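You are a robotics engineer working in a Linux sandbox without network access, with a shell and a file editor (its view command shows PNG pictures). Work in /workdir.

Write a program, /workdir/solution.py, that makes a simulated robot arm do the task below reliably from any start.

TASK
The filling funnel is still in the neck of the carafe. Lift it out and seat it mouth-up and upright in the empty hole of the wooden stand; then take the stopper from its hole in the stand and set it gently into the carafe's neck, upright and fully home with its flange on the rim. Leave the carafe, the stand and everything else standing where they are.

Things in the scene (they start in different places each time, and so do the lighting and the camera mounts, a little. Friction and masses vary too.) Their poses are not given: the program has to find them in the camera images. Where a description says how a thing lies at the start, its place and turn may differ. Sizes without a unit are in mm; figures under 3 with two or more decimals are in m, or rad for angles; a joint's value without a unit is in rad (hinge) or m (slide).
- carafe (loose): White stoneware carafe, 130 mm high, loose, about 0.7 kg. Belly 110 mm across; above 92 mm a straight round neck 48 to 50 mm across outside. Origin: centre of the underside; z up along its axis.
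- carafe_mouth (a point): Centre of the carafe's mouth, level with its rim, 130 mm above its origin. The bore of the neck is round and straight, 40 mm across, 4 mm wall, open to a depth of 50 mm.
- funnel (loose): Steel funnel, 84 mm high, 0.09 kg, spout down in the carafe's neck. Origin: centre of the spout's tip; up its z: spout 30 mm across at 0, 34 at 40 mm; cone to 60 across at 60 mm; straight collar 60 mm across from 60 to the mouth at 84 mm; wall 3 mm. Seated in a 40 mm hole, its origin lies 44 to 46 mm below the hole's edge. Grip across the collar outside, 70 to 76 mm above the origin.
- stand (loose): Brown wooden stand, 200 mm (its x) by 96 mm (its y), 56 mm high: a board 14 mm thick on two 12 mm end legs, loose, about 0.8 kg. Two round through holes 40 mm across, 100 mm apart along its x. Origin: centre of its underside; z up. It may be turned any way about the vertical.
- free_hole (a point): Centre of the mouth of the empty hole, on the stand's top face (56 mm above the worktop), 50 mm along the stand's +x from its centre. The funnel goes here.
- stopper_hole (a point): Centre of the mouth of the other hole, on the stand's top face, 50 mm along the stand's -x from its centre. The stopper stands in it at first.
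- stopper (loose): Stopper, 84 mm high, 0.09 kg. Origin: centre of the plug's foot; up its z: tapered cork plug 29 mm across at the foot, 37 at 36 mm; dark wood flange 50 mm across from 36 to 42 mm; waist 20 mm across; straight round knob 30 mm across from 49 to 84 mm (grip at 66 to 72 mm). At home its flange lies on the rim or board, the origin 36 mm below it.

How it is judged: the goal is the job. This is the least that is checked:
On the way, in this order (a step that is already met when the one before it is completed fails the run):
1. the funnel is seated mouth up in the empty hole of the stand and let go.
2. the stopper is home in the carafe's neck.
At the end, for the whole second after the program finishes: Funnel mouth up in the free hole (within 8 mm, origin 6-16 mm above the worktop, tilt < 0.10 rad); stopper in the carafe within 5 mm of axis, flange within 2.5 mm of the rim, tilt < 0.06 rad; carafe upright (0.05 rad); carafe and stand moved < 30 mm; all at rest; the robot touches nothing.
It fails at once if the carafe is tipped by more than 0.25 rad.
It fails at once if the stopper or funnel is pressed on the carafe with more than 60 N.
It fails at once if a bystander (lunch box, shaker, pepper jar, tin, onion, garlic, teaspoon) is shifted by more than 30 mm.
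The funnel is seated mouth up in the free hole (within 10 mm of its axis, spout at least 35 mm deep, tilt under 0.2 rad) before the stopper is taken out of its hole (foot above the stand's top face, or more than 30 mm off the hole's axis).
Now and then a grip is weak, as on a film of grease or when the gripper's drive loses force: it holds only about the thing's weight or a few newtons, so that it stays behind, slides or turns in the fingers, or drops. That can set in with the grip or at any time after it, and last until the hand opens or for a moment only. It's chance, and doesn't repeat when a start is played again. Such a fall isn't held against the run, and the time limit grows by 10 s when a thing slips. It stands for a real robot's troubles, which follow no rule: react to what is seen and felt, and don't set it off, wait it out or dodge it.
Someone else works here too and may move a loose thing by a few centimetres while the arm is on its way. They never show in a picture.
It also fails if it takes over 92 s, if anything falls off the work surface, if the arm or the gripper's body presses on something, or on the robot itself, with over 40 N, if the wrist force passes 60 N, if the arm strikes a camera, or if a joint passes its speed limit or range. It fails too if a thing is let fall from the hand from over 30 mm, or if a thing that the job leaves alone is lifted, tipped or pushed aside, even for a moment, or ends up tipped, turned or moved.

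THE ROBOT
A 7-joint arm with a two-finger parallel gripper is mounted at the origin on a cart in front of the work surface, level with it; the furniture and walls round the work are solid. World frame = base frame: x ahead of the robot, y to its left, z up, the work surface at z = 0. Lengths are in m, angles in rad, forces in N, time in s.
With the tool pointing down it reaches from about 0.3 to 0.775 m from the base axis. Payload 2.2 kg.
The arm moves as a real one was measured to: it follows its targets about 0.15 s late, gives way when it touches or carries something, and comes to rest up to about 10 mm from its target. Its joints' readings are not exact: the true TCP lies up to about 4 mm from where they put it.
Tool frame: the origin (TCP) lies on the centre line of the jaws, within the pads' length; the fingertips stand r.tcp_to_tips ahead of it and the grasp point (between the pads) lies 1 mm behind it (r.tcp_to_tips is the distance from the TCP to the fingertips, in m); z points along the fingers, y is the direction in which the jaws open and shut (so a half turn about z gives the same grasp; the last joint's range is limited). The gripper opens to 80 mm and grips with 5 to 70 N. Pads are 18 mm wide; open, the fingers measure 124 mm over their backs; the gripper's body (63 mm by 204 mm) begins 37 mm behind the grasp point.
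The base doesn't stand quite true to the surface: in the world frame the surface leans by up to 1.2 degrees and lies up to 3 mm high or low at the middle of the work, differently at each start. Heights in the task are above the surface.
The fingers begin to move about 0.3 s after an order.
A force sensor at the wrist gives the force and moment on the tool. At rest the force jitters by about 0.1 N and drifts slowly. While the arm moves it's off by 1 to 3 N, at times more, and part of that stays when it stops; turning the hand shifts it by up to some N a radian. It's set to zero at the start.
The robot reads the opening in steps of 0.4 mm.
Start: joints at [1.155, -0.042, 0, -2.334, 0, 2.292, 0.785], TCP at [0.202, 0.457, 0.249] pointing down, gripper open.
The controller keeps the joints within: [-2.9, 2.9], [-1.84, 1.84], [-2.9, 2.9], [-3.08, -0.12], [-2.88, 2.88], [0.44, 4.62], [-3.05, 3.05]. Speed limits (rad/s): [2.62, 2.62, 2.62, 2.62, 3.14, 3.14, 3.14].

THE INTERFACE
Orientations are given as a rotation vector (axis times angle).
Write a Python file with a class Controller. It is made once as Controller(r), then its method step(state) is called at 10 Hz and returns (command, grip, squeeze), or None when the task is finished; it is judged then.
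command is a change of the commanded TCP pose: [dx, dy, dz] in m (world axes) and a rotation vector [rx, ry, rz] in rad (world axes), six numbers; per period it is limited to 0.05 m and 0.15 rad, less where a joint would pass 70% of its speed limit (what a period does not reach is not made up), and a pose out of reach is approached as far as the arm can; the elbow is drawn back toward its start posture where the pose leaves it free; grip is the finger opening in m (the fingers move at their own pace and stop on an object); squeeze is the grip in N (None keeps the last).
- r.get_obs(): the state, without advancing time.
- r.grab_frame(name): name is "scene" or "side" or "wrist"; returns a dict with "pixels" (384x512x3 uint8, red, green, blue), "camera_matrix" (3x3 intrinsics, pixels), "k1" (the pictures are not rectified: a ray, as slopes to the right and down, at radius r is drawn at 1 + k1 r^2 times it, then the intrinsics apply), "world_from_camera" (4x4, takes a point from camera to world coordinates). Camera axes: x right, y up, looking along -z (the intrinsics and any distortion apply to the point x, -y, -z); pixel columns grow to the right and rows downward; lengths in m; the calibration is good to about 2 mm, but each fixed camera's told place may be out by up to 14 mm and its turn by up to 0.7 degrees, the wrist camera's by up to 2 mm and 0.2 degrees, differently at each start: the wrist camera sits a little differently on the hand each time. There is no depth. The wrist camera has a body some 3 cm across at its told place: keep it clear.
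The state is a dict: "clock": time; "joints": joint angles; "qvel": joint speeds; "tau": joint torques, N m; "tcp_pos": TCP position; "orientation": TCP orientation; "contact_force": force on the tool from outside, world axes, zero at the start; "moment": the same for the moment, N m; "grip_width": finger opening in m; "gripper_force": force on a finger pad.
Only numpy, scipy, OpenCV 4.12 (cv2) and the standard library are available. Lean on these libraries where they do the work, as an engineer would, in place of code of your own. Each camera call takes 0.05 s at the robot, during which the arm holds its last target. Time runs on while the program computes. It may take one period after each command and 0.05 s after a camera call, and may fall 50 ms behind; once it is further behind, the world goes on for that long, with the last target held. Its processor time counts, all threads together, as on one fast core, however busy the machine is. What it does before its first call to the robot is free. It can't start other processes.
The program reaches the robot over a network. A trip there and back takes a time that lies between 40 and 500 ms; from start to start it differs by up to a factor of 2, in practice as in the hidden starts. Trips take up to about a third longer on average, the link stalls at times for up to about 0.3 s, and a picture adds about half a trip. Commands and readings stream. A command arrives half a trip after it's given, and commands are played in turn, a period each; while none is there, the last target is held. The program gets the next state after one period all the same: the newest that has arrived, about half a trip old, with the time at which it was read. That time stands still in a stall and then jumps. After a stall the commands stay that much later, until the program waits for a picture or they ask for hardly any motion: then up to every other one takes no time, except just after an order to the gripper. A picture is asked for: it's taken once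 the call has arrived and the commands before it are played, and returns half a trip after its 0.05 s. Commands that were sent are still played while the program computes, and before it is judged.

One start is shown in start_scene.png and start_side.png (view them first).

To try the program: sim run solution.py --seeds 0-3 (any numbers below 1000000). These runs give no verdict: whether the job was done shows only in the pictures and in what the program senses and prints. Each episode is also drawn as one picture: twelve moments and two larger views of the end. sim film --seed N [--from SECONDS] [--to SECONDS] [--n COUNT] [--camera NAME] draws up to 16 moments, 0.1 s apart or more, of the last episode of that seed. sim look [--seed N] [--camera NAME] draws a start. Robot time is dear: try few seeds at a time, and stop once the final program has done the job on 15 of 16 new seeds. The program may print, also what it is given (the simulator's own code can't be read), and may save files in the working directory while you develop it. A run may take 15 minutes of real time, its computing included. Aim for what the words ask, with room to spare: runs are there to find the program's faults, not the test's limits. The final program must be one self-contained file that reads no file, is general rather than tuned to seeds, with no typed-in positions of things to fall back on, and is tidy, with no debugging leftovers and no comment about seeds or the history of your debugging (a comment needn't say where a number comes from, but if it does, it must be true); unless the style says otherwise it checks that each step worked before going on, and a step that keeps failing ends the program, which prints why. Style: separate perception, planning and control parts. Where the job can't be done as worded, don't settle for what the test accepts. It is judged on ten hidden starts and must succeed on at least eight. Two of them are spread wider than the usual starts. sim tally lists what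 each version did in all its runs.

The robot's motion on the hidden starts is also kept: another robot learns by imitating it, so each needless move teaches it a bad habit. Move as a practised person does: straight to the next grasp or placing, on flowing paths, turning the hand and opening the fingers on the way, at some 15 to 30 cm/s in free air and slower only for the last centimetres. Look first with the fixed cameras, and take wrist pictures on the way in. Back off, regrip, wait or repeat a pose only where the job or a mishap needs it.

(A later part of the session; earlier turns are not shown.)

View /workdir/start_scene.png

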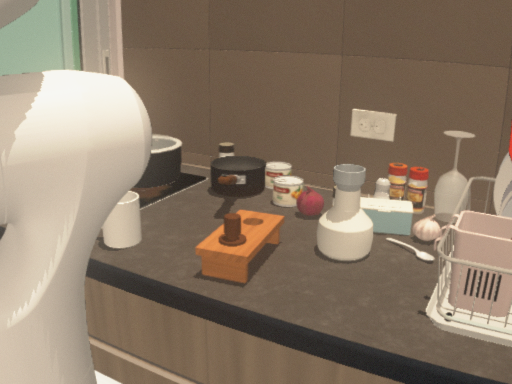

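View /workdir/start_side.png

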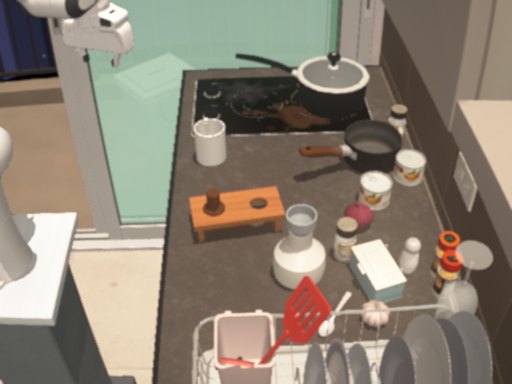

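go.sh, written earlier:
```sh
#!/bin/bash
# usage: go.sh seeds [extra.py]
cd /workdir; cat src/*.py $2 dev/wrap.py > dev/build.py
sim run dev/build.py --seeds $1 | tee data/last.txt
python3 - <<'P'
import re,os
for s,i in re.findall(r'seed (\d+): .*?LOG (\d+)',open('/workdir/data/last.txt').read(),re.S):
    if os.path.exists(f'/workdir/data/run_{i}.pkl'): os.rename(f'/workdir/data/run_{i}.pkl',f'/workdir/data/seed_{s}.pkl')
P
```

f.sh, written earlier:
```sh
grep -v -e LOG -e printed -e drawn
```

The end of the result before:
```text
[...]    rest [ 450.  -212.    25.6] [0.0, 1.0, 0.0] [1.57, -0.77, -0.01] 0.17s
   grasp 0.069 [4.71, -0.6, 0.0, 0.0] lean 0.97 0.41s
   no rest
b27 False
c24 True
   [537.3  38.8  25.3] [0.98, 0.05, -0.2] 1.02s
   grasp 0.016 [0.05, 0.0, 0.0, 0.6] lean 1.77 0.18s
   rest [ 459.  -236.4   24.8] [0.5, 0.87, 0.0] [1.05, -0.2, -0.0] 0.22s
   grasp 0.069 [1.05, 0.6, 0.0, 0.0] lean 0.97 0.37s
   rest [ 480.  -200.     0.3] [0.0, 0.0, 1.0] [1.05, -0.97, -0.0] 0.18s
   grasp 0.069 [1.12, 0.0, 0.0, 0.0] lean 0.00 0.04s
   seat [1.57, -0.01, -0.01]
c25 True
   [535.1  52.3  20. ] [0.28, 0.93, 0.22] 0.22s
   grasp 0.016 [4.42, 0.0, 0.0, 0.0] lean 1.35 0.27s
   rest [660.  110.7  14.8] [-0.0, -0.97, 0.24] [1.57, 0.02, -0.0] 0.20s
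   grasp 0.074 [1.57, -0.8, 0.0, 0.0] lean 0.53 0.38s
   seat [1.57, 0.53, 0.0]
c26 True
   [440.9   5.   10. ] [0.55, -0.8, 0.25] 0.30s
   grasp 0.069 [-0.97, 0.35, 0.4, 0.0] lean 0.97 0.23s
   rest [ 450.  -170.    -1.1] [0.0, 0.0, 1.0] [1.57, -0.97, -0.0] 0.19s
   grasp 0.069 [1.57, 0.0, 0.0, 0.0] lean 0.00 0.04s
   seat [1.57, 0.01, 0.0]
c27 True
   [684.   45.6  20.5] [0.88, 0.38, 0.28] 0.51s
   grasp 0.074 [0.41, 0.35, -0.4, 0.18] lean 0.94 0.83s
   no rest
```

```bash
cd /workdir && PYTHONPATH=dev python3 - <<'E'
from ed import edit
edit('src/d_clutter.py',
('''    def doubt(self, points, stand):
        """For each point, 0 if it is seen to be free and 1 if something may be there."""
''','''    def doubt(self, points, stand, pool):
        """For each point, 0 if it is seen to be free and 1 if something may be there; pool joins the views."""
'''),
("        return 1 - np.max([np.zeros(len(points)), *free], axis=0)\n","        return 1 - pool(free or [np.zeros(len(points))], axis=0)\n"),
('''    def doubt(self, points):
        return self.clutter.doubt(points, self.poses[BOARD])
''','''    def doubt(self, points, pool=np.max):
        return self.clutter.doubt(points, self.poses[BOARD], pool)

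    def middle(self):
        return (self.poses[CARAFE] + self.poses[BOARD])[:3, 3] / 2
'''))
edit('src/e_plan.py',
('''def open_spots(scene, near, count):
    """Places on the worktop with the most room around them, the nearer ones preferred."""''','''def open_spots(scene, count):
    """Places on the worktop, in easy reach, that all pictures show to have room around them."""'''),
("scene.doubt(around.reshape(-1, 3))","scene.doubt(around.reshape(-1, 3), np.mean)"),
("np.linalg.norm((spots - near)[:, :2], axis=1)","4 * np.linalg.norm(spots - scene.middle(), axis=1)"),
("open_spots(scene, present[:3, 3], 8)","open_spots(scene, 8)"),
("    middle = (scene.poses[CARAFE] + scene.poses[BOARD])[:3, 3] / 2\n","    middle = scene.middle()\n"),
("    exposure = 1.5 + 10 * ramp(body[:, 2], 0.11, 0.06)  # low down there is more to hit\n",
"""    # There is more to hit low down, and for the wrist of a leaning hand.
    exposure = 1.5 + 10 * ramp(body[:, 2], 0.11, 0.06) + 8 * (BODY_PROBES[:, 2] < -0.12) * ramp(hand[2, 2], -0.98, -0.8)
"""),
('''        yield Approach(grasp, path, plan_descent(hover, goal, 0.0))
''','''        lift = [] if socket else plan_transit(goal, raised(goal, 0.2 - goal[2, 3]), 0.2, 0.0)
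        yield Approach(grasp, path, plan_descent(hover, goal, 0.0) + lift)
'''),
("raised(goal, 0.05), 0.19, CARRY_HEIGHT, 0.19)","raised(goal, 0.05), 0.17, CARRY_HEIGHT, 0.19)"))
E
python3 dev/z.py | grep -v -e grasp -e '^   \['; cat > dev/z8.py <<'E'
from lib import *
q0=np.array([1.155,-0.042,0,-2.334,0,2.292,0.785]);h0=kinematics(q0)[0]
def run(q,path):
    m=0;q4=-9
    for T in path:
        l,q=q,track(q,T)[0];m=max(m,(np.abs(q-l)/JOINT_SPEED/PERIOD).max());q4=max(q4,q[3])
    return q,m,q4
for ang in (-.35,0,.5):
  for r in (.33,.4,.7,.74,.76,.775,.79,.81):
    p=np.array([r*np.cos(ang),r*np.sin(ang),0]);g=hand_pose(p+.159*UP,1.57);hv=raised(g,.06);s=hand_pose((.55,.1,.172),1.57)
    a=plan_transit(h0,hv,0,.245)+plan_descent(hv,g,0)+plan_transit(g,s,.209,.235)
    hv2=hand_pose(p+.241*UP,1.57);b=plan_transit(s,hv2,.16,.235)
    q,m,q4=run(q0,a);_,m2,q42=run(q,b)
    g=hand_pose(p+.085*UP,1.57);hv=raised(g,.087);c=plan_transit(s,hv,.2,.235)+plan_descent(hv,g,0);_,m3,q43=run(q,c)
    print(ang,r,'%.2f %.2f | %.2f %.2f | %.2f %.2f'%(m,q4,m2,q42,m3,q43))
E
python3 dev/z8.py
```

```text
a22 True
   rest [660.  -50.   -1.7] [0.0, 0.0, 1.0] [1.05, -0.98, -0.0] 0.29s
   seat [1.57, 0.0, -0.0]
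a21 True
   rest [480.  100.    2.8] [0.0, 0.0, 1.0] [-1.05, 0.97, 0.0] 0.20s
   seat [1.57, 0.0, -0.0]
a20 True
   rest [690.   -2.   24.6] [0.0, 1.0, 0.0] [1.57, -0.42, 0.0] 0.20s
   rest [630.   10.    0.1] [0.0, 0.0, 1.0] [1.05, -0.97, 0.0] 0.15s
   seat [1.57, 0.01, -0.01]
a23 True
b24 True
   rest [570.  -99.3  17.8] [-0.0, -0.97, 0.24] [1.57, -0.02, -0.0] 0.19s
   seat [-0.78, 0.53, 0.01]
b25 True
   rest [630.   -2.   29.5] [0.0, 1.0, 0.0] [1.57, -0.35, -0.0] 0.17s
   rest [660.  40.   5.] [0.0, 0.0, 1.0] [1.57, -0.97, 0.0] 0.40s
   seat [1.57, -0.0, 0.02]
b26 True
   rest [ 450.  -182.    25.6] [0.0, 1.0, 0.0] [1.57, -0.77, -0.01] 0.16s
   no rest
b27 False
c24 True
   rest [ 570.  -212.    24.8] [0.0, 1.0, 0.0] [1.57, -0.2, -0.0] 0.15s
   rest [540.   70.    0.3] [0.0, 0.0, 1.0] [1.57, -0.97, 0.0] 0.16s
   seat [1.57, -0.01, -0.01]
c25 True
   rest [660.  110.7  14.8] [-0.0, -0.97, 0.24] [1.57, 0.02, -0.0] 0.19s
   seat [1.83, 0.53, 0.0]
c26 True
   rest [450.  -50.   -1.1] [0.0, 0.0, 1.0] [2.09, -0.97, -0.0] 0.20s
   seat [1.57, 0.01, 0.0]
c27 True
   no rest
-0.35 0.33 0.30 -2.18 | 0.26 -2.18 | 0.28 -2.17
-0.35 0.4 0.29 -2.18 | 0.20 -2.18 | 0.23 -2.17
-0.35 0.7 0.36 -1.53 | 0.26 -1.52 | 0.24 -1.57
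-0.35 0.74 0.42 -1.29 | 0.34 -1.27 | 0.31 -1.33
-0.35 0.76 0.47 -1.14 | 0.40 -1.12 | 0.35 -1.18
-0.35 0.775 0.53 -1.00 | 0.44 -0.97 | 0.40 -1.05
-0.35 0.79 0.60 -0.81 | 0.53 -0.76 | 0.45 -0.88
-0.35 0.81 1.52 1.25 | 0.93 1.25 | 0.76 1.25
0 0.33 0.31 -2.18 | 0.31 -2.18 | 0.34 -2.17
0 0.4 0.30 -2.18 | 0.31 -2.18 | 0.31 -2.17
0 0.7 0.38 -1.53 | 0.37 -1.52 | 0.33 -1.57
0 0.74 0.45 -1.29 | 0.44 -1.27 | 0.41 -1.33
0 0.76 0.52 -1.14 | 0.51 -1.12 | 0.44 -1.18
0 0.775 0.56 -1.00 | 0.54 -0.97 | 0.49 -1.05
0 0.79 0.65 -0.81 | 0.63 -0.76 | 0.52 -0.88
0 0.81 1.38 -0.35 | 1.49 -0.34 | 0.74 -0.53
0.5 0.33 0.30 -2.18 | 0.29 -2.18 | 0.31 -2.17
0.5 0.4 0.33 -2.18 | 0.25 -2.18 | 0.28 -2.17
0.5 0.7 0.32 -1.54 | 0.30 -1.52 | 0.28 -1.57
0.5 0.74 0.40 -1.29 | 0.38 -1.27 | 0.36 -1.33
0.5 0.76 0.47 -1.14 | 0.45 -1.12 | 0.40 -1.18
0.5 0.775 0.51 -1.00 | 0.49 -0.97 | 0.44 -1.05
0.5 0.79 0.60 -0.81 | 0.58 -0.76 | 0.48 -0.88
0.5 0.81 1.48 1.25 | 0.92 1.25 | 0.75 1.25
```

```bash
cd /workdir && PYTHONPATH=dev python3 - <<'E'
from ed import edit
edit('src/e_plan.py',
('''    square = np.minimum.reduce([limits ** 2, (TURN_SPEED / (twist + 1e-6)) ** 2, 2 * ACCELERATION / (bend + 1e-6)])
''','''    stretch = ramp(np.hypot(points[:, 0], points[:, 1]), 0.69, 0.79)  # the elbow has to race near full reach
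    limits = np.minimum.reduce([limits, FREE_SPEED * (1 - 0.55 * stretch), TURN_SPEED / (twist + 1e-6)])
    square = np.minimum(limits ** 2, 2 * ACCELERATION / (bend + 1e-6))
'''))
s=open('dev/z.py').read()
s=s.replace("if not w:print('   no rest');break","if not w:print('   no rest',[(why(q,w.path),why(q,w.path+w.sequel),hand_angles(w.path[-1])[0].round(1).item()) for w in list(resting_approaches(part,c.hold,held,sc,h))[:25]],q,h[:3,3]*1e3);break")
open('dev/z.py','w').write(s)
E
python3 dev/z8.py | tail -12; python3 dev/z.py | grep -A8 -e b26 -e c27
```

```text
0 0.76 0.48 -1.14 | 0.49 -1.12 | 0.44 -1.18
0 0.775 0.48 -1.00 | 0.49 -0.97 | 0.49 -1.05
0 0.79 0.50 -0.81 | 0.53 -0.76 | 0.48 -0.88
0 0.81 0.79 -0.49 | 0.74 -0.40 | 0.69 -0.53
0.5 0.33 0.30 -2.18 | 0.29 -2.18 | 0.31 -2.17
0.5 0.4 0.33 -2.18 | 0.25 -2.18 | 0.28 -2.17
0.5 0.7 0.32 -1.54 | 0.30 -1.52 | 0.28 -1.57
0.5 0.74 0.39 -1.29 | 0.38 -1.27 | 0.36 -1.33
0.5 0.76 0.40 -1.14 | 0.40 -1.12 | 0.40 -1.18
0.5 0.775 0.42 -1.00 | 0.44 -0.97 | 0.42 -1.05
0.5 0.79 0.44 -0.81 | 0.49 -0.76 | 0.42 -0.88
0.5 0.81 0.79 -0.49 | 0.74 -0.66 | 0.71 -0.51
b26 True
   [602.9 -48.7 135.5] [-0.01, -0.05, -1.0] 0.79s
   grasp 0.016 [1.57, 0.85, 0.0, 0.0] lean 2.34 0.04s
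   rest [ 450.  -182.    25.6] [0.0, 1.0, 0.0] [1.57, -0.77, -0.01] 0.15s
   grasp 0.069 [4.71, -0.6, 0.0, 0.0] lean 0.97 0.41s
   no rest [('lim5', 'lim5', 1.0), ('lim5', 'lim5', 0.5), ('v6', 'v6', 2.6), ('v6', 'v6', 2.6), ('lim5', 'lim5', 2.6), ('lim5', 'lim5', -1.0), ('lim5', 'lim5', 0.0), ('lim5', 'lim5', 0.0), ('lim5', 'lim5', 0.0), ('lim5', 'lim5', 2.6), ('lim5', 'lim5', 0.0), ('lim5', 'lim5', -1.6), ('lim5', 'lim5', -1.0), ('lim5', 'lim5', -0.5), ('lim4', 'lim4', -2.1), ('lim5', 'lim5', -1.6), ('v6', 'v6', 3.1), ('lim5', 'lim5', 0.0), ('lim5', 'lim5', -0.5), ('v6', 'v6', 3.1), ('lim5', 'lim5', -1.6), ('lim5', 'lim5', 2.1), (None, 'lim1', -2.1), ('lim5', 'lim5', -0.5), ('lim5', 'lim5', -1.0)] [-0.6  0.6  0.8 -2.   2.   4.3  0.1] [ 450.  -113.6  200. ]
b27 False
c24 True
   [537.3  38.8  25.3] [0.98, 0.05, -0.2] 1.05s
--
c27 True
   [684.   45.6  20.5] [0.88, 0.38, 0.28] 0.48s
   grasp 0.074 [0.41, 0.35, -0.4, 0.18] lean 0.94 0.86s
   no rest [('v3', 'v3', 1.6), ('v3', 'v3', 2.1), ('v3', 'v3', 1.6), ('v3', 'v3', 0.5), ('v3', 'v3', 2.1), ('v3', 'v3', 0.5), ('v3', 'v3', 0.0), ('v3', 'v3', 1.6), ('v3', 'v3', -0.0), ('v3', 'v3', 0.5), ('v3', 'v3', 0.0), ('v3', 'v3', 1.6), ('v3', 'v3', 0.0), ('v3', 'v3', 0.0), ('v3', 'v3', 0.5), ('v3', 'v3', 0.0), ('v3', 'v3', 1.0), ('v3', 'v3', 0.0), ('v3', 'v3', 0.0), ('v3', 'v3', 1.6), ('v3', 'v3', 2.1), ('v3', 'v3', 0.5), ('v3', 'v3', 2.1), ('v3', 'v3', 2.1), ('v3', 'v3', 2.6)] [ 0.3  1.1 -0.2 -0.8 -0.2  1.6  0.6] [748.9  73.6 200. ]
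```

```bash
cd /workdir && PYTHONPATH=dev python3 - <<'E'
from ed import edit
edit('src/e_plan.py',
('''    return next((way for way in approaches if can_follow(joints, way.path + way.sequel)), None)
''','''    """The first of the approaches that the arm can follow, at half speed if there is no other; or None."""
    first, second = tee(approaches)
    slowed = (way._replace(path=at_half_speed(way.path)) for way in second)
    return next((way for way in chain(first, slowed) if can_follow(joints, way.path + way.sequel)), None)
'''),
('''def first_reachable(''','''def at_half_speed(path):
    return path[:1] + [T for a, b in zip(path, path[1:]) for T in (nudge(a, difference(b, a) / 2), b)]


def first_reachable('''),
('''                            + 0.5 * min(seating_lean(held), MOST_LEAN) ** 2
                            + (0.0 if is_lying(T) else yaw_cost(hand, present)))
''','''                            + 0.5 * min(seating_lean(held), MOST_LEAN) ** 2 + yaw_cost(hand, present))
'''))
edit('src/a_geom.py',("from itertools import product","from itertools import chain, product, tee"))
edit('dev/z.py',("h=w.sequel[-1];q=after(q,w.path+w.sequel);held","h=grasp_pose(T,c);q=after(q,w.path+plan_descent(w.path[-1],h,0));held"),
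("'lean %.2f'%seating_lean(held),","'lean %.2f'%seating_lean(held),q,"),("hand_angles(h).round(2).tolist(),","hand_angles(h).round(2).tolist(),q,"))
E
python3 dev/z.py
```

```text
a22 True
   [571.2  68.9  14.8] [-0.96, -0.14, 0.24] 0.23s
   grasp 0.074 [-3.0, 0.35, 0.4, 0.0] lean 0.98 [ 0.3  0.5 -0.2 -2.3 -1.7  2.9 -0.9] 0.34s
   rest [660.  -50.   -1.7] [0.0, 0.0, 1.0] [1.05, -0.98, 0.0] [-0.5  0.8  0.3 -1.8  1.3  2.3 -1.6] 0.20s
   grasp 0.074 [1.12, 0.0, 0.0, 0.0] lean 0.00 [-0.1  0.7  0.  -1.8 -0.   2.4 -0.4] 0.04s
   seat [1.57, 0.0, -0.0]
a21 True
   [605.8  95.4  20.6] [0.72, -0.65, 0.24] 0.49s
   grasp 0.074 [2.41, -0.35, -0.2, 0.0] lean 0.97 [-0.   1.   0.1 -1.3  0.1  1.9 -1.5] 0.31s
   rest [450.   70.    2.8] [0.0, 0.0, 1.0] [1.05, 0.97, -0.0] [ 0.5  0.6 -0.1 -2.  -0.5  1.7  0.4] 0.14s
   grasp 0.074 [1.12, 0.0, 0.0, 0.0] lean 0.00 [ 0.3  0.3 -0.1 -2.5  0.1  2.8 -0.2] 0.04s
   seat [1.57, 0.0, -0.0]
a20 True
   [634.1 -58.6  21.5] [0.98, -0.2, -0.07] 1.11s
   grasp 0.016 [2.94, 0.35, -0.2, -0.6] lean 2.00 [ 0.2  0.8 -0.2 -1.8 -0.5  2.7 -1.2] 0.29s
   rest [690.   82.   24.6] [-0.0, -1.0, 0.0] [1.57, 0.42, -0.0] [ 0.4  0.9 -0.3 -1.5 -0.3  2.3 -0.4] 0.11s
   grasp 0.069 [1.57, -0.6, 0.0, 0.0] lean 0.97 [-0.3  0.9  0.2 -1.5  0.5  2.3 -1.3] 0.41s
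   rest [690.   40.    0.1] [0.0, 0.0, 1.0] [1.57, 0.97, -0.0] [ 0.5  1.  -0.3 -1.3 -0.7  1.9 -0.1] 0.13s
   grasp 0.069 [1.57, 0.0, 0.0, 0.0] lean 0.00 [ 0.1  0.8 -0.  -1.6  0.   2.4 -0.8] 0.04s
   seat [1.57, 0.01, -0.01]
a23 True
   [502.3  99.   29.8] [-0.94, 0.29, -0.16] 0.34s
   no grasp
b24 True
   [526.9 106.5  17.6] [-0.93, -0.27, 0.26] 0.36s
   grasp 0.016 [0.29, 0.0, 0.2, 0.18] lean 1.30 [ 0.4  0.5 -0.2 -2.3 -0.4  2.8  0.9] 0.20s
   rest [570.  -99.3  17.8] [-0.0, -0.97, 0.24] [1.57, -0.02, -0.0] [-0.1  0.6 -0.1 -2.1  0.1  2.7 -1.1] 0.13s
   grasp 0.074 [1.57, -0.8, 0.0, 0.0] lean 0.53 [-0.6  0.8  0.2 -1.7  0.6  2.  -1.7] 0.41s
   seat [1.57, 0.52, -0.0]
b25 True
   [485.8  67.2  21.6] [-0.57, 0.82, 0.0] 1.20s
   grasp 0.016 [2.18, -0.35, 0.0, 0.0] lean 1.92 [-0.   0.5  0.1 -2.3  0.4  2.6 -1.7] 0.23s
   rest [660.   28.   29.5] [0.0, 1.0, 0.0] [1.57, -0.35, 0.0] [-0.1  0.8  0.2 -1.7  0.4  2.5 -1.1] 0.15s
   grasp 0.069 [1.57, 0.6, 0.0, 0.0] lean 0.97 [ 0.4  0.9 -0.2 -1.5 -0.5  2.2 -0.2] 0.42s
   rest [600.  70.   5.] [0.0, 0.0, 1.0] [1.57, -0.97, 0.0] [-0.4  0.7  0.3 -1.9  1.   2.1 -1.6] 0.17s
   grasp 0.069 [1.57, 0.0, 0.0, 0.0] lean 0.00 [ 0.1  0.6  0.1 -2.  -0.1  2.6 -0.6] 0.04s
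   seat [1.57, -0.0, 0.02]
b26 True
   [602.9 -48.7 135.5] [-0.01, -0.05, -1.0] 0.79s
   grasp 0.016 [1.57, 0.85, 0.0, 0.0] lean 2.34 [ 0.3  0.6 -0.2 -1.9 -0.9  2.1 -0. ] 0.04s
   rest [ 450.  -182.    25.6] [0.0, 1.0, 0.0] [1.57, -0.77, -0.01] [-0.6  0.6  0.  -2.1  0.8  2.1 -1.9] 0.12s
   grasp 0.069 [1.57, 0.6, 0.0, 0.0] lean 0.97 [-0.2  0.5  0.  -2.4 -1.3  2.5  0.2] 0.44s
   rest [ 480.  -140.     1.1] [0.0, 0.0, 1.0] [1.57, -0.97, 0.0] [-0.6  0.6  0.  -2.   0.8  1.8 -1.9] 0.17s
   grasp 0.069 [1.57, 0.0, 0.0, 0.0] lean 0.00 [-0.3  0.4  0.1 -2.4 -0.   2.7 -1. ] 0.04s
   seat [1.57, 0.0, 0.01]
b27 False
c24 True
   [537.3  38.8  25.3] [0.98, 0.05, -0.2] 1.07s
   grasp 0.016 [0.05, 0.0, 0.0, 0.6] lean 1.77 [ 0.1  0.6 -0.  -2.2  0.   2.7  0.2] 0.19s
   rest [ 503.6 -191.    24.8] [0.87, 0.5, 0.0] [0.52, -0.2, -0.0] [-0.4  0.6  0.1 -2.2  0.4  2.9 -0.5] 0.14s
   grasp 0.069 [0.52, 0.6, 0.0, 0.0] lean 0.97 [-0.1  0.8 -0.1 -1.6 -0.3  2.   0.3] 0.42s
   rest [ 510.  -170.     0.3] [0.0, 0.0, 1.0] [1.05, -0.97, -0.0] [-0.7  0.6  0.2 -2.1  1.2  2.2 -1.8] 0.16s
   grasp 0.069 [1.12, 0.0, 0.0, 0.0] lean 0.00 [-0.4  0.4  0.1 -2.3 -0.1  2.7 -0.6] 0.04s
   seat [1.57, -0.01, -0.01]
c25 True
   [535.1  52.3  20. ] [0.28, 0.93, 0.22] 0.23s
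   grasp 0.016 [1.28, 0.0, 0.0, 0.0] lean 1.35 [ 0.1  0.6 -0.  -2.2  0.   2.8 -0.4] 0.28s
   rest [660.   -0.7  14.8] [0.0, 0.97, 0.24] [1.57, -0.02, 0.0] [ 0.   0.8  0.  -1.7  0.   2.5 -0.8] 0.15s
   grasp 0.074 [1.57, 0.8, 0.0, 0.0] lean 0.53 [ 0.5  1.  -0.3 -1.5 -0.6  2.1 -0.1] 0.44s
   seat [1.57, -0.52, 0.0]
c26 True
   [440.9   5.   10. ] [0.55, -0.8, 0.25] 0.31s
   grasp 0.069 [2.17, -0.35, 0.4, 0.0] lean 0.97 [-0.4  0.5  0.2 -2.3  0.9  2.6 -2.6] 0.25s
   rest [ 450.  -110.    -1.1] [0.0, 0.0, 1.0] [1.57, 0.97, 0.0] [-0.2  0.4  0.2 -2.4 -1.4  2.   0.4] 0.73s
   grasp 0.069 [1.57, 0.0, 0.0, 0.0] lean 0.00 [-0.2  0.3 -0.  -2.5  0.   2.8 -1.1] 0.04s
   seat [1.57, 0.01, 0.0]
c27 True
   [684.   45.6  20.5] [0.88, 0.38, 0.28] 0.51s
   grasp 0.074 [0.41, 0.35, -0.4, 0.18] lean 0.94 [ 0.3  1.3 -0.2 -0.7 -0.2  1.8  0.7] 0.83s
   rest [480.  -50.    2.6] [0.0, 0.0, 1.0] [1.57, -0.94, -0.0] [-0.6  0.5  0.2 -2.2  0.9  2.  -1.8] 1.03s
   grasp 0.074 [1.57, 0.0, 0.0, 0.0] lean 0.00 [-0.2  0.3  0.1 -2.4 -0.1  2.8 -0.8] 0.04s
   seat [1.57, -0.0, -0.0]
```

```bash
cd /workdir && sed -i 's/level_shifts(0.09, 0.03) + 0.01 \* UP/level_shifts(0.11, 0.035) + 0.01 * UP/' src/e_plan.py && dev/go.sh 24,26,27,28 dev/drop.py | sh dev/f.sh | grep -v 'locate_part   0.[0-4]'; sim tally | tail -2
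```

```text
seed 24: stopped at 41.99 s: the arm or the gripper's body pressed on something with over 40 N (arm wrist2 on turner_c0) (41.99 s, 3.49 s of it while the program computed)
  peaks (forces smoothed over 0.04 s; joint_speed as a share of its limit): {'wrist_N': 18.2, 'joint_speed': 0.55}
          relocate      0.85 [474. -10.  -4.] d [ 8.5 -2.  -3.6] ax [-0.01 -0.01  1.  ]
          locate_part   0.89 [473. -11.  82.] d [0.1 0.4 0.1] ax [-0.01 -0.02  1.  ]
      5.0 descend arrived end [-0.3 -0.4  6.3] worst in last 35mm 1.3 F [ 0.7  0.1 -0.2] yaw/lean [1.57 0.  ]
    INJECT 0.06 0.09043933910622103
      7.3 s: the funnel has dropped
          relocate      0.83 [616. 130.   3.] d [ 6.9 -0.5  3.2] ax [-0. -0.  1.]
          relocate      0.89 [473. -10.  -2.] d [-0.2  0.1  1.2] ax [-0.01 -0.01  1.  ]
          fallen 0.64 [527. 106.  17.] [-0.92 -0.27  0.27]
          fallen 0.47 [ 373. -175.   23.] [-0.01 -0.97  0.22]
          locate_part   0.78 [527. 103.  12.] d [ 0.2 -3.5 -5.7] ax [-0.92 -0.28  0.28]
     13.1 descend arrived end [-1.  -0.1  4.6] worst in last 35mm 1.2 F [0.6 0.6 0. ] yaw/lean [0.53 0.01]
     13.9 s: setting the funnel down to take it afresh
     19.5 descend touched end [0.  0.2 5.7] worst in last 35mm 1.6 F [-0.8  0.6  2.7] yaw/lean [ 1.04 -0.04]
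          fallen 0.70 [652. -73.  10.] [-0.66 -0.72  0.22]
          fallen 0.21 [ 808. -114.   19.] [-0.31 -0.91  0.26]
          fallen 0.32 [ 770. -258.   -1.] [-0.02 -0.03  1.  ]
     25.1 descend blocked end [-1.8  1.4 29.4] worst in last 35mm 3.1 F [-2.   2.1  7.5] yaw/lean [ 0.83 -0.8 ]
     25.1 s: the hand met something on its way to the funnel
          locate_part   0.64 [653. -73.  10.] d [0.1 0.  0.6] ax [-0.65 -0.72  0.22]
          fallen 0.64 [653. -73.  10.] [-0.65 -0.72  0.22]
          fallen 0.37 [801.   9.  -1.] [0.01 0.01 1.  ]
          fallen 0.18 [ 746. -174.   21.] [ 0.97 -0.15  0.19]
     28.0 descend blocked end [ 1.4 -0.1 31. ] worst in last 35mm 0.5 F [-2.1  1.5  7.6] yaw/lean [ 0.83 -0.8 ]
     28.0 s: the hand met something on its way to the funnel
          locate_part   0.81 [650. -76.  10.] d [-2.3 -2.7 -0.1] ax [-0.64 -0.71  0.28]
     32.5 descend arrived end [-1.1  0.1  5.8] worst in last 35mm 1.2 F [ 0.2  0.5 -0.6] yaw/lean [0.84 0.  ]
     33.3 s: setting the funnel down to take it afresh
     38.4 descend touched end [0.1 0.  5.7] worst in last 35mm 1.2 F [-0.4  0.2  1.1] yaw/lean [ 1.57 -0.03]
seed 26: ran (49.39 s, 4.75 s of it while the program computed)
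  peaks (forces smoothed over 0.04 s; joint_speed as a share of its limit): {'wrist_N': 19.7, 'joint_speed': 0.47}
          relocate      0.93 [481. 116.  -4.] d [ 10.  -13.8  -3.6] ax [0.   0.01 1.  ]
          locate_part   0.91 [481. 117.  81.] d [ 0.  -0.3  0.1] ax [0.   0.01 1.  ]
      4.1 descend arrived end [-0.6  0.1  4.8] worst in last 35mm 2.5 F [ 0.6  0.5 -0.4] yaw/lean [1.57 0.  ]
          held  [-1. -0. 69.] [ 1.3 -0.  -1.8] [ 0.02  0.   -1.  ]
          relocate      0.74 [615. -46.  -1.] d [  8.5 -12.6  -1. ] ax [0. 0. 1.]
      8.5 descend touched end [ 0.1 -0.5  4.6] worst in last 35mm 1.5 F [-0.9 -0.5  1.7] yaw/lean [ 1.57 -0.02]
          relocate      0.69 [616. -49.  -1.] d [ 0.6 -3.9  0.2] ax [ 0. -0.  1.]
          locate_part   0.69 [603.  -0.  10.] d [ 0.1  1.1 -0. ] ax [-0.   -0.02  1.  ]
          locate_part   0.88 [629. -98.  19.] d [-0.   0.1  0.1] ax [ 0. -0.  1.]
     11.9 descend arrived end [-0.6 -1.2  0.3] worst in last 35mm 2.0 F [-0.1  0.3  0.1] yaw/lean [1.57 0.  ]
    INJECT 0.03 0.054671069116477844
     14.4 s: the stopper has dropped
          relocate      0.67 [615. -46.   2.] d [-0.6  3.4  3.2] ax [-0. -0.  1.]
          relocate      0.89 [479. 118.  -3.] d [-2.5  2.   0.2] ax [0.   0.01 1.  ]
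          fallen 0.70 [ 449. -231.   12.] [0.56 0.79 0.27]
          fallen 0.00 [823. 181.  92.] [ 0.01 -0.02 -1.  ]
          fallen 0.24 [ 676. -109.   77.] [-0.78  0.56  0.29]
          fallen 0.47 [549.  31.  80.] [0.95 0.21 0.24]
          fallen 0.17 [627.  61.  71.] [-0.61 -0.76  0.22]
          locate_part   0.69 [ 451. -224.   11.] d [ 2.2  6.8 -1. ] ax [0.56 0.79 0.25]
          fallen 0.70 [ 451. -224.   11.] [0.56 0.79 0.25]
     22.3 descend arrived end [-0.5  1.   6.2] worst in last 35mm 1.4 F [-0.4  0.3  0.1] yaw/lean [ 3.55 -0.78]
          held UNSEEN [35. -0. 58.] [0. 0. 0.] [-0.49  0.   -0.87]
          relocate      0.69 [477. 120.  -0.] d [-1.8  2.   3.1] ax [0.01 0.01 1.  ]
     28.7 descend blocked end [-2.2  2.2 38.4] worst in last 35mm 0.0 F [-3.1 -3.  20.2] yaw/lean [1.05 0.53]
          held UNSEEN [35. -0. 58.] [0. 0. 0.] [-0.49  0.   -0.87]
     28.9 s: the stopper does not go in
          held UNSEEN [35. -0. 58.] [0. 0. 0.] [-0.49  0.   -0.87]
          relocate      0.68 [477. 118.   0.] d [ 0.4 -2.2  0.2] ax [0.01 0.01 1.  ]
     31.2 descend blocked end [ 0.5 -1.2 36.3] worst in last 35mm 0.0 F [ 0.3 -1.   9.6] yaw/lean [1.05 0.53]
          held UNSEEN [35. -0. 58.] [0. 0. 0.] [-0.49  0.   -0.87]
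     31.4 s: the stopper does not go in
          held UNSEEN [35. -0. 58.] [0. 0. 0.] [-0.49  0.   -0.87]
          relocate      0.70 [477. 118.   0.] d [0.1 0.1 0.2] ax [0.01 0.01 1.  ]
     33.4 descend blocked end [-1.6  1.2 38.2] worst in last 35mm 0.0 F [-0.  -0.   6.5] yaw/lean [1.05 0.53]
          held UNSEEN [35. -0. 58.] [0. 0. 0.] [-0.49  0.   -0.87]
     33.6 s: the stopper does not go in
     33.6 s: setting the stopper down to take it afresh
     37.6 descend touched end [ 0.2  0.1 10.5] worst in last 35mm 1.4 F [-0.6  0.4  1.4] yaw/lean [2.09 0.52]
          locate_part   0.86 [552.  63.  -2.] d [-17.9  -7.1  -4.9] ax [0.01 0.09 1.  ]
     39.9 s: the stopper does not lie as expected
          locate_part   0.80 [552.  61.  -0.] d [-0.2 -1.9  2.1] ax [-0.    0.11  0.99]
     42.1 descend arrived end [0.3 0.2 2.8] worst in last 35mm 1.3 F [-0.8  0.2 -0.3] yaw/lean [1.87 0.  ]
          held  [-8. -1. 64.] [ 0.1  0.9 -2. ] [ 0.11  0.02 -0.99]
          relocate      0.69 [478. 119.  -3.] d [ 0.9  0.6 -2.8] ax [0.01 0.01 1.  ]
     46.4 descend touched end [ 0.1 -0.4  6.1] worst in last 35mm 1.2 F [-1.5  0.3  5.7] yaw/lean [ 1.57 -0.1 ]
          relocate      0.48 [479. 117.  -2.] d [ 0.8 -1.3  0.2] ax [0.01 0.01 1.  ]
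          locate_part   0.79 [479. 119.  93.] d [ 0.4 -0.5  1.3] ax [ 0.   -0.01  1.  ]
     47.9 s: done: the funnel is in the stand and the stopper is in the carafe
seed 27: ran (21.3 s, 0.4 s of it while the program computed)
  peaks (forces smoothed over 0.04 s; joint_speed as a share of its limit): {'wrist_N': 2.37, 'joint_speed': 0.32}
          relocate      0.83 [679. -86.   1.] d [ 4.6 -8.8  1.2] ax [-0.02 -0.01  1.  ]
          locate_part   0.83 [677. -87.  86.] d [ 0.  -0.4 -0.1] ax [-0.02 -0.    1.  ]
      5.5 descend arrived end [-1.1  0.6 -3.1] worst in last 35mm 1.9 F [-0.2  0.4 -0.1] yaw/lean [1.57 0.  ]
          held  [ 1.  0. 70.] [ 0.6 -0.7 -0.9] [-0.01 -0.01 -1.  ]
          relocate      0.80 [519.  96.   3.] d [ 3.6 -7.2  2.7] ax [-0.01 -0.01  1.  ]
     10.5 descend touched end [-0.1 -1.   2.4] worst in last 35mm 3.0 F [-1.5  0.2  1.3] yaw/lean [1.57 0.01]
          relocate      0.81 [519.  96.   2.] d [-0.2  0.2 -0.2] ax [-0.01 -0.01  1.  ]
          locate_part   0.95 [566.  80.  13.] d [ 0.2 -0.5 -0.9] ax [-0.01 -0.01  1.  ]
          locate_part   0.88 [471. 112.  22.] d [-0.1 -0.3 -0.3] ax [-0.01 -0.    1.  ]
     13.5 descend arrived end [-1.1  0.9  3.6] worst in last 35mm 3.5 F [0.  0.4 0.4] yaw/lean [1.57 0.  ]
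          held  [-0.  0. 68.] [-0.1 -0.7  1.1] [-0.01 -0.   -1.  ]
          relocate      0.84 [679. -85.   1.] d [0.2 0.2 0.2] ax [-0.02 -0.01  1.  ]
     18.3 descend touched end [-0.8  0.9  4.8] worst in last 35mm 1.3 F [-0.9  0.2  1.6] yaw/lean [1.57 0.01]
          relocate      0.84 [678. -85.   2.] d [-0.6  0.3  0.2] ax [-0.02 -0.01  1.  ]
          locate_part   0.85 [677. -85.  96.] d [0.1 0.9 0.1] ax [-0.02 -0.02  1.  ]
     19.9 s: done: the funnel is in the stand and the stopper is in the carafe
seed 28: ran (18.02 s, 1.82 s of it while the program computed)
  peaks (forces smoothed over 0.04 s; joint_speed as a share of its limit): {'wrist_N': 4.78, 'joint_speed': 0.32}
          relocate      0.93 [590. 144.   2.] d [ 6.2 -6.2  2.1] ax [-0.01 -0.    1.  ]
          locate_part   0.91 [589. 144.  87.] d [-0. -0.  0.] ax [-0.01 -0.    1.  ]
      4.2 descend arrived end [-0.5  1.   3.9] worst in last 35mm 2.7 F [-0.7  0.3 -0.2] yaw/lean [1.57 0.  ]
          held  [ 0.  1. 69.] [ 0.3  0.  -0.8] [-0.01 -0.01 -1.  ]
          relocate      0.81 [589. -16.   4.] d [ 6.4 -6.4  3.8] ax [-0.01 -0.    1.  ]
      8.6 descend touched end [ 0.1 -0.8  3. ] worst in last 35mm 2.2 F [-0.9 -0.6  2.1] yaw/lean [1.57 0.  ]
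          relocate      0.80 [589. -16.   4.] d [-0.1  0.1 -0.3] ax [-0.01 -0.    1.  ]
          locate_part   0.89 [639. -22.  14.] d [ 0.6 -0.6 -1. ] ax [-0.01 -0.    1.  ]
          locate_part   0.89 [539. -11.  23.] d [ 0.1 -0.2 -0.4] ax [-0.01 -0.    1.  ]
     11.7 descend arrived end [-0.9 -0.9 -0.4] worst in last 35mm 3.5 F [0.1 0.3 0.6] yaw/lean [1.57 0.  ]
    INJECT 0.03 0.11152850438259282
     14.2 s: the stopper has dropped
          relocate      0.73 [589. -16.   4.] d [ 0.3 -0.4  0.1] ax [-0.01 -0.01  1.  ]
          relocate      0.88 [590. 146.  -0.] d [ 0.1  2.2 -2.5] ax [-0.01 -0.    1.  ]
          locate_part   0.54 [589. 148.  87.] d [ 0.2  2.4 -7. ] ax [0.   0.03 1.  ]
          fallen 0.66 [577.  54.  26.] [ 0.97  0.14 -0.17]
          fallen 0.53 [719. 259.  22.] [ 0.92  0.4  -0.01]
          fallen 0.32 [551.  36. 138.] [-0.03 -0.06 -1.  ]
          fallen 0.37 [595.  85.  67.] [ 0.06 -0.96  0.28]
          fallen 0.35 [673.  43.  89.] [-0.69 -0.72  0.05]
    Stopped: there is no room or reach for the hand at the stopper.
4 run
version 13, dev/build.py: 4 runs, on seeds 24,26-28; peak wrist force 20 N, highest fall 124 mm, largest shift of a thing to be left alone 2 mm
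The program as it stands hasn't run.
```

```bash
cd /workdir && for s in 26 28; do cp data/seed_$s.pkl data/drops/d$s.pkl; done; cat > dev/z9.py <<'E'
from lib import *
d=pickle.load(open('data/drops/d26.pkl','rb'));sh=pose((d['err'],0,0));ims=[]
for k in (8,9):
    n,f,o=d['pics'][k];p=Picture({**f,'world_from_camera':f['world_from_camera']@sh});hand=p.pose@inverse(d['mount']@sh)
    held=pose((.035,0,.058),(0,np.pi+.513,0));print(held[:3,2],o['grip_width'])
    _r=refine
    def refine(*a,**k):
        r=_r(*a,**k);H=inverse(hand)@r.pose@held;print('  %.2f'%r.support,H[:3,3]*1e3,H[:3,2].round(2).tolist());global last;last=H;return r
    locate_held(p,STOPPER,hand,o['grip_width'],held);refine=_r
    scr=placed(hand_model(o['grip_width']),hand)
    ims.append(draw(p,[(STOPPER,hand@(held if k==8 else last))],scr,z=2))
cv2.imwrite('pics/z1.png',np.hstack(ims))
E
python3 dev/z9.py
```

View /workdir/pics/z1.png

```text
[-0.5  0.  -0.9] 0.033642000000000005
[-0.5  0.  -0.9] 0.033264
Traceback (most recent call last):
  File "/workdir/dev/z9.py", line 11, in <module>
    ims.append(draw(p,[(STOPPER,hand@(held if k==8 else last))],scr,z=2))
                                                        ^^^^
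NameError: name 'last' is not defined. Did you mean: 'list'?
```

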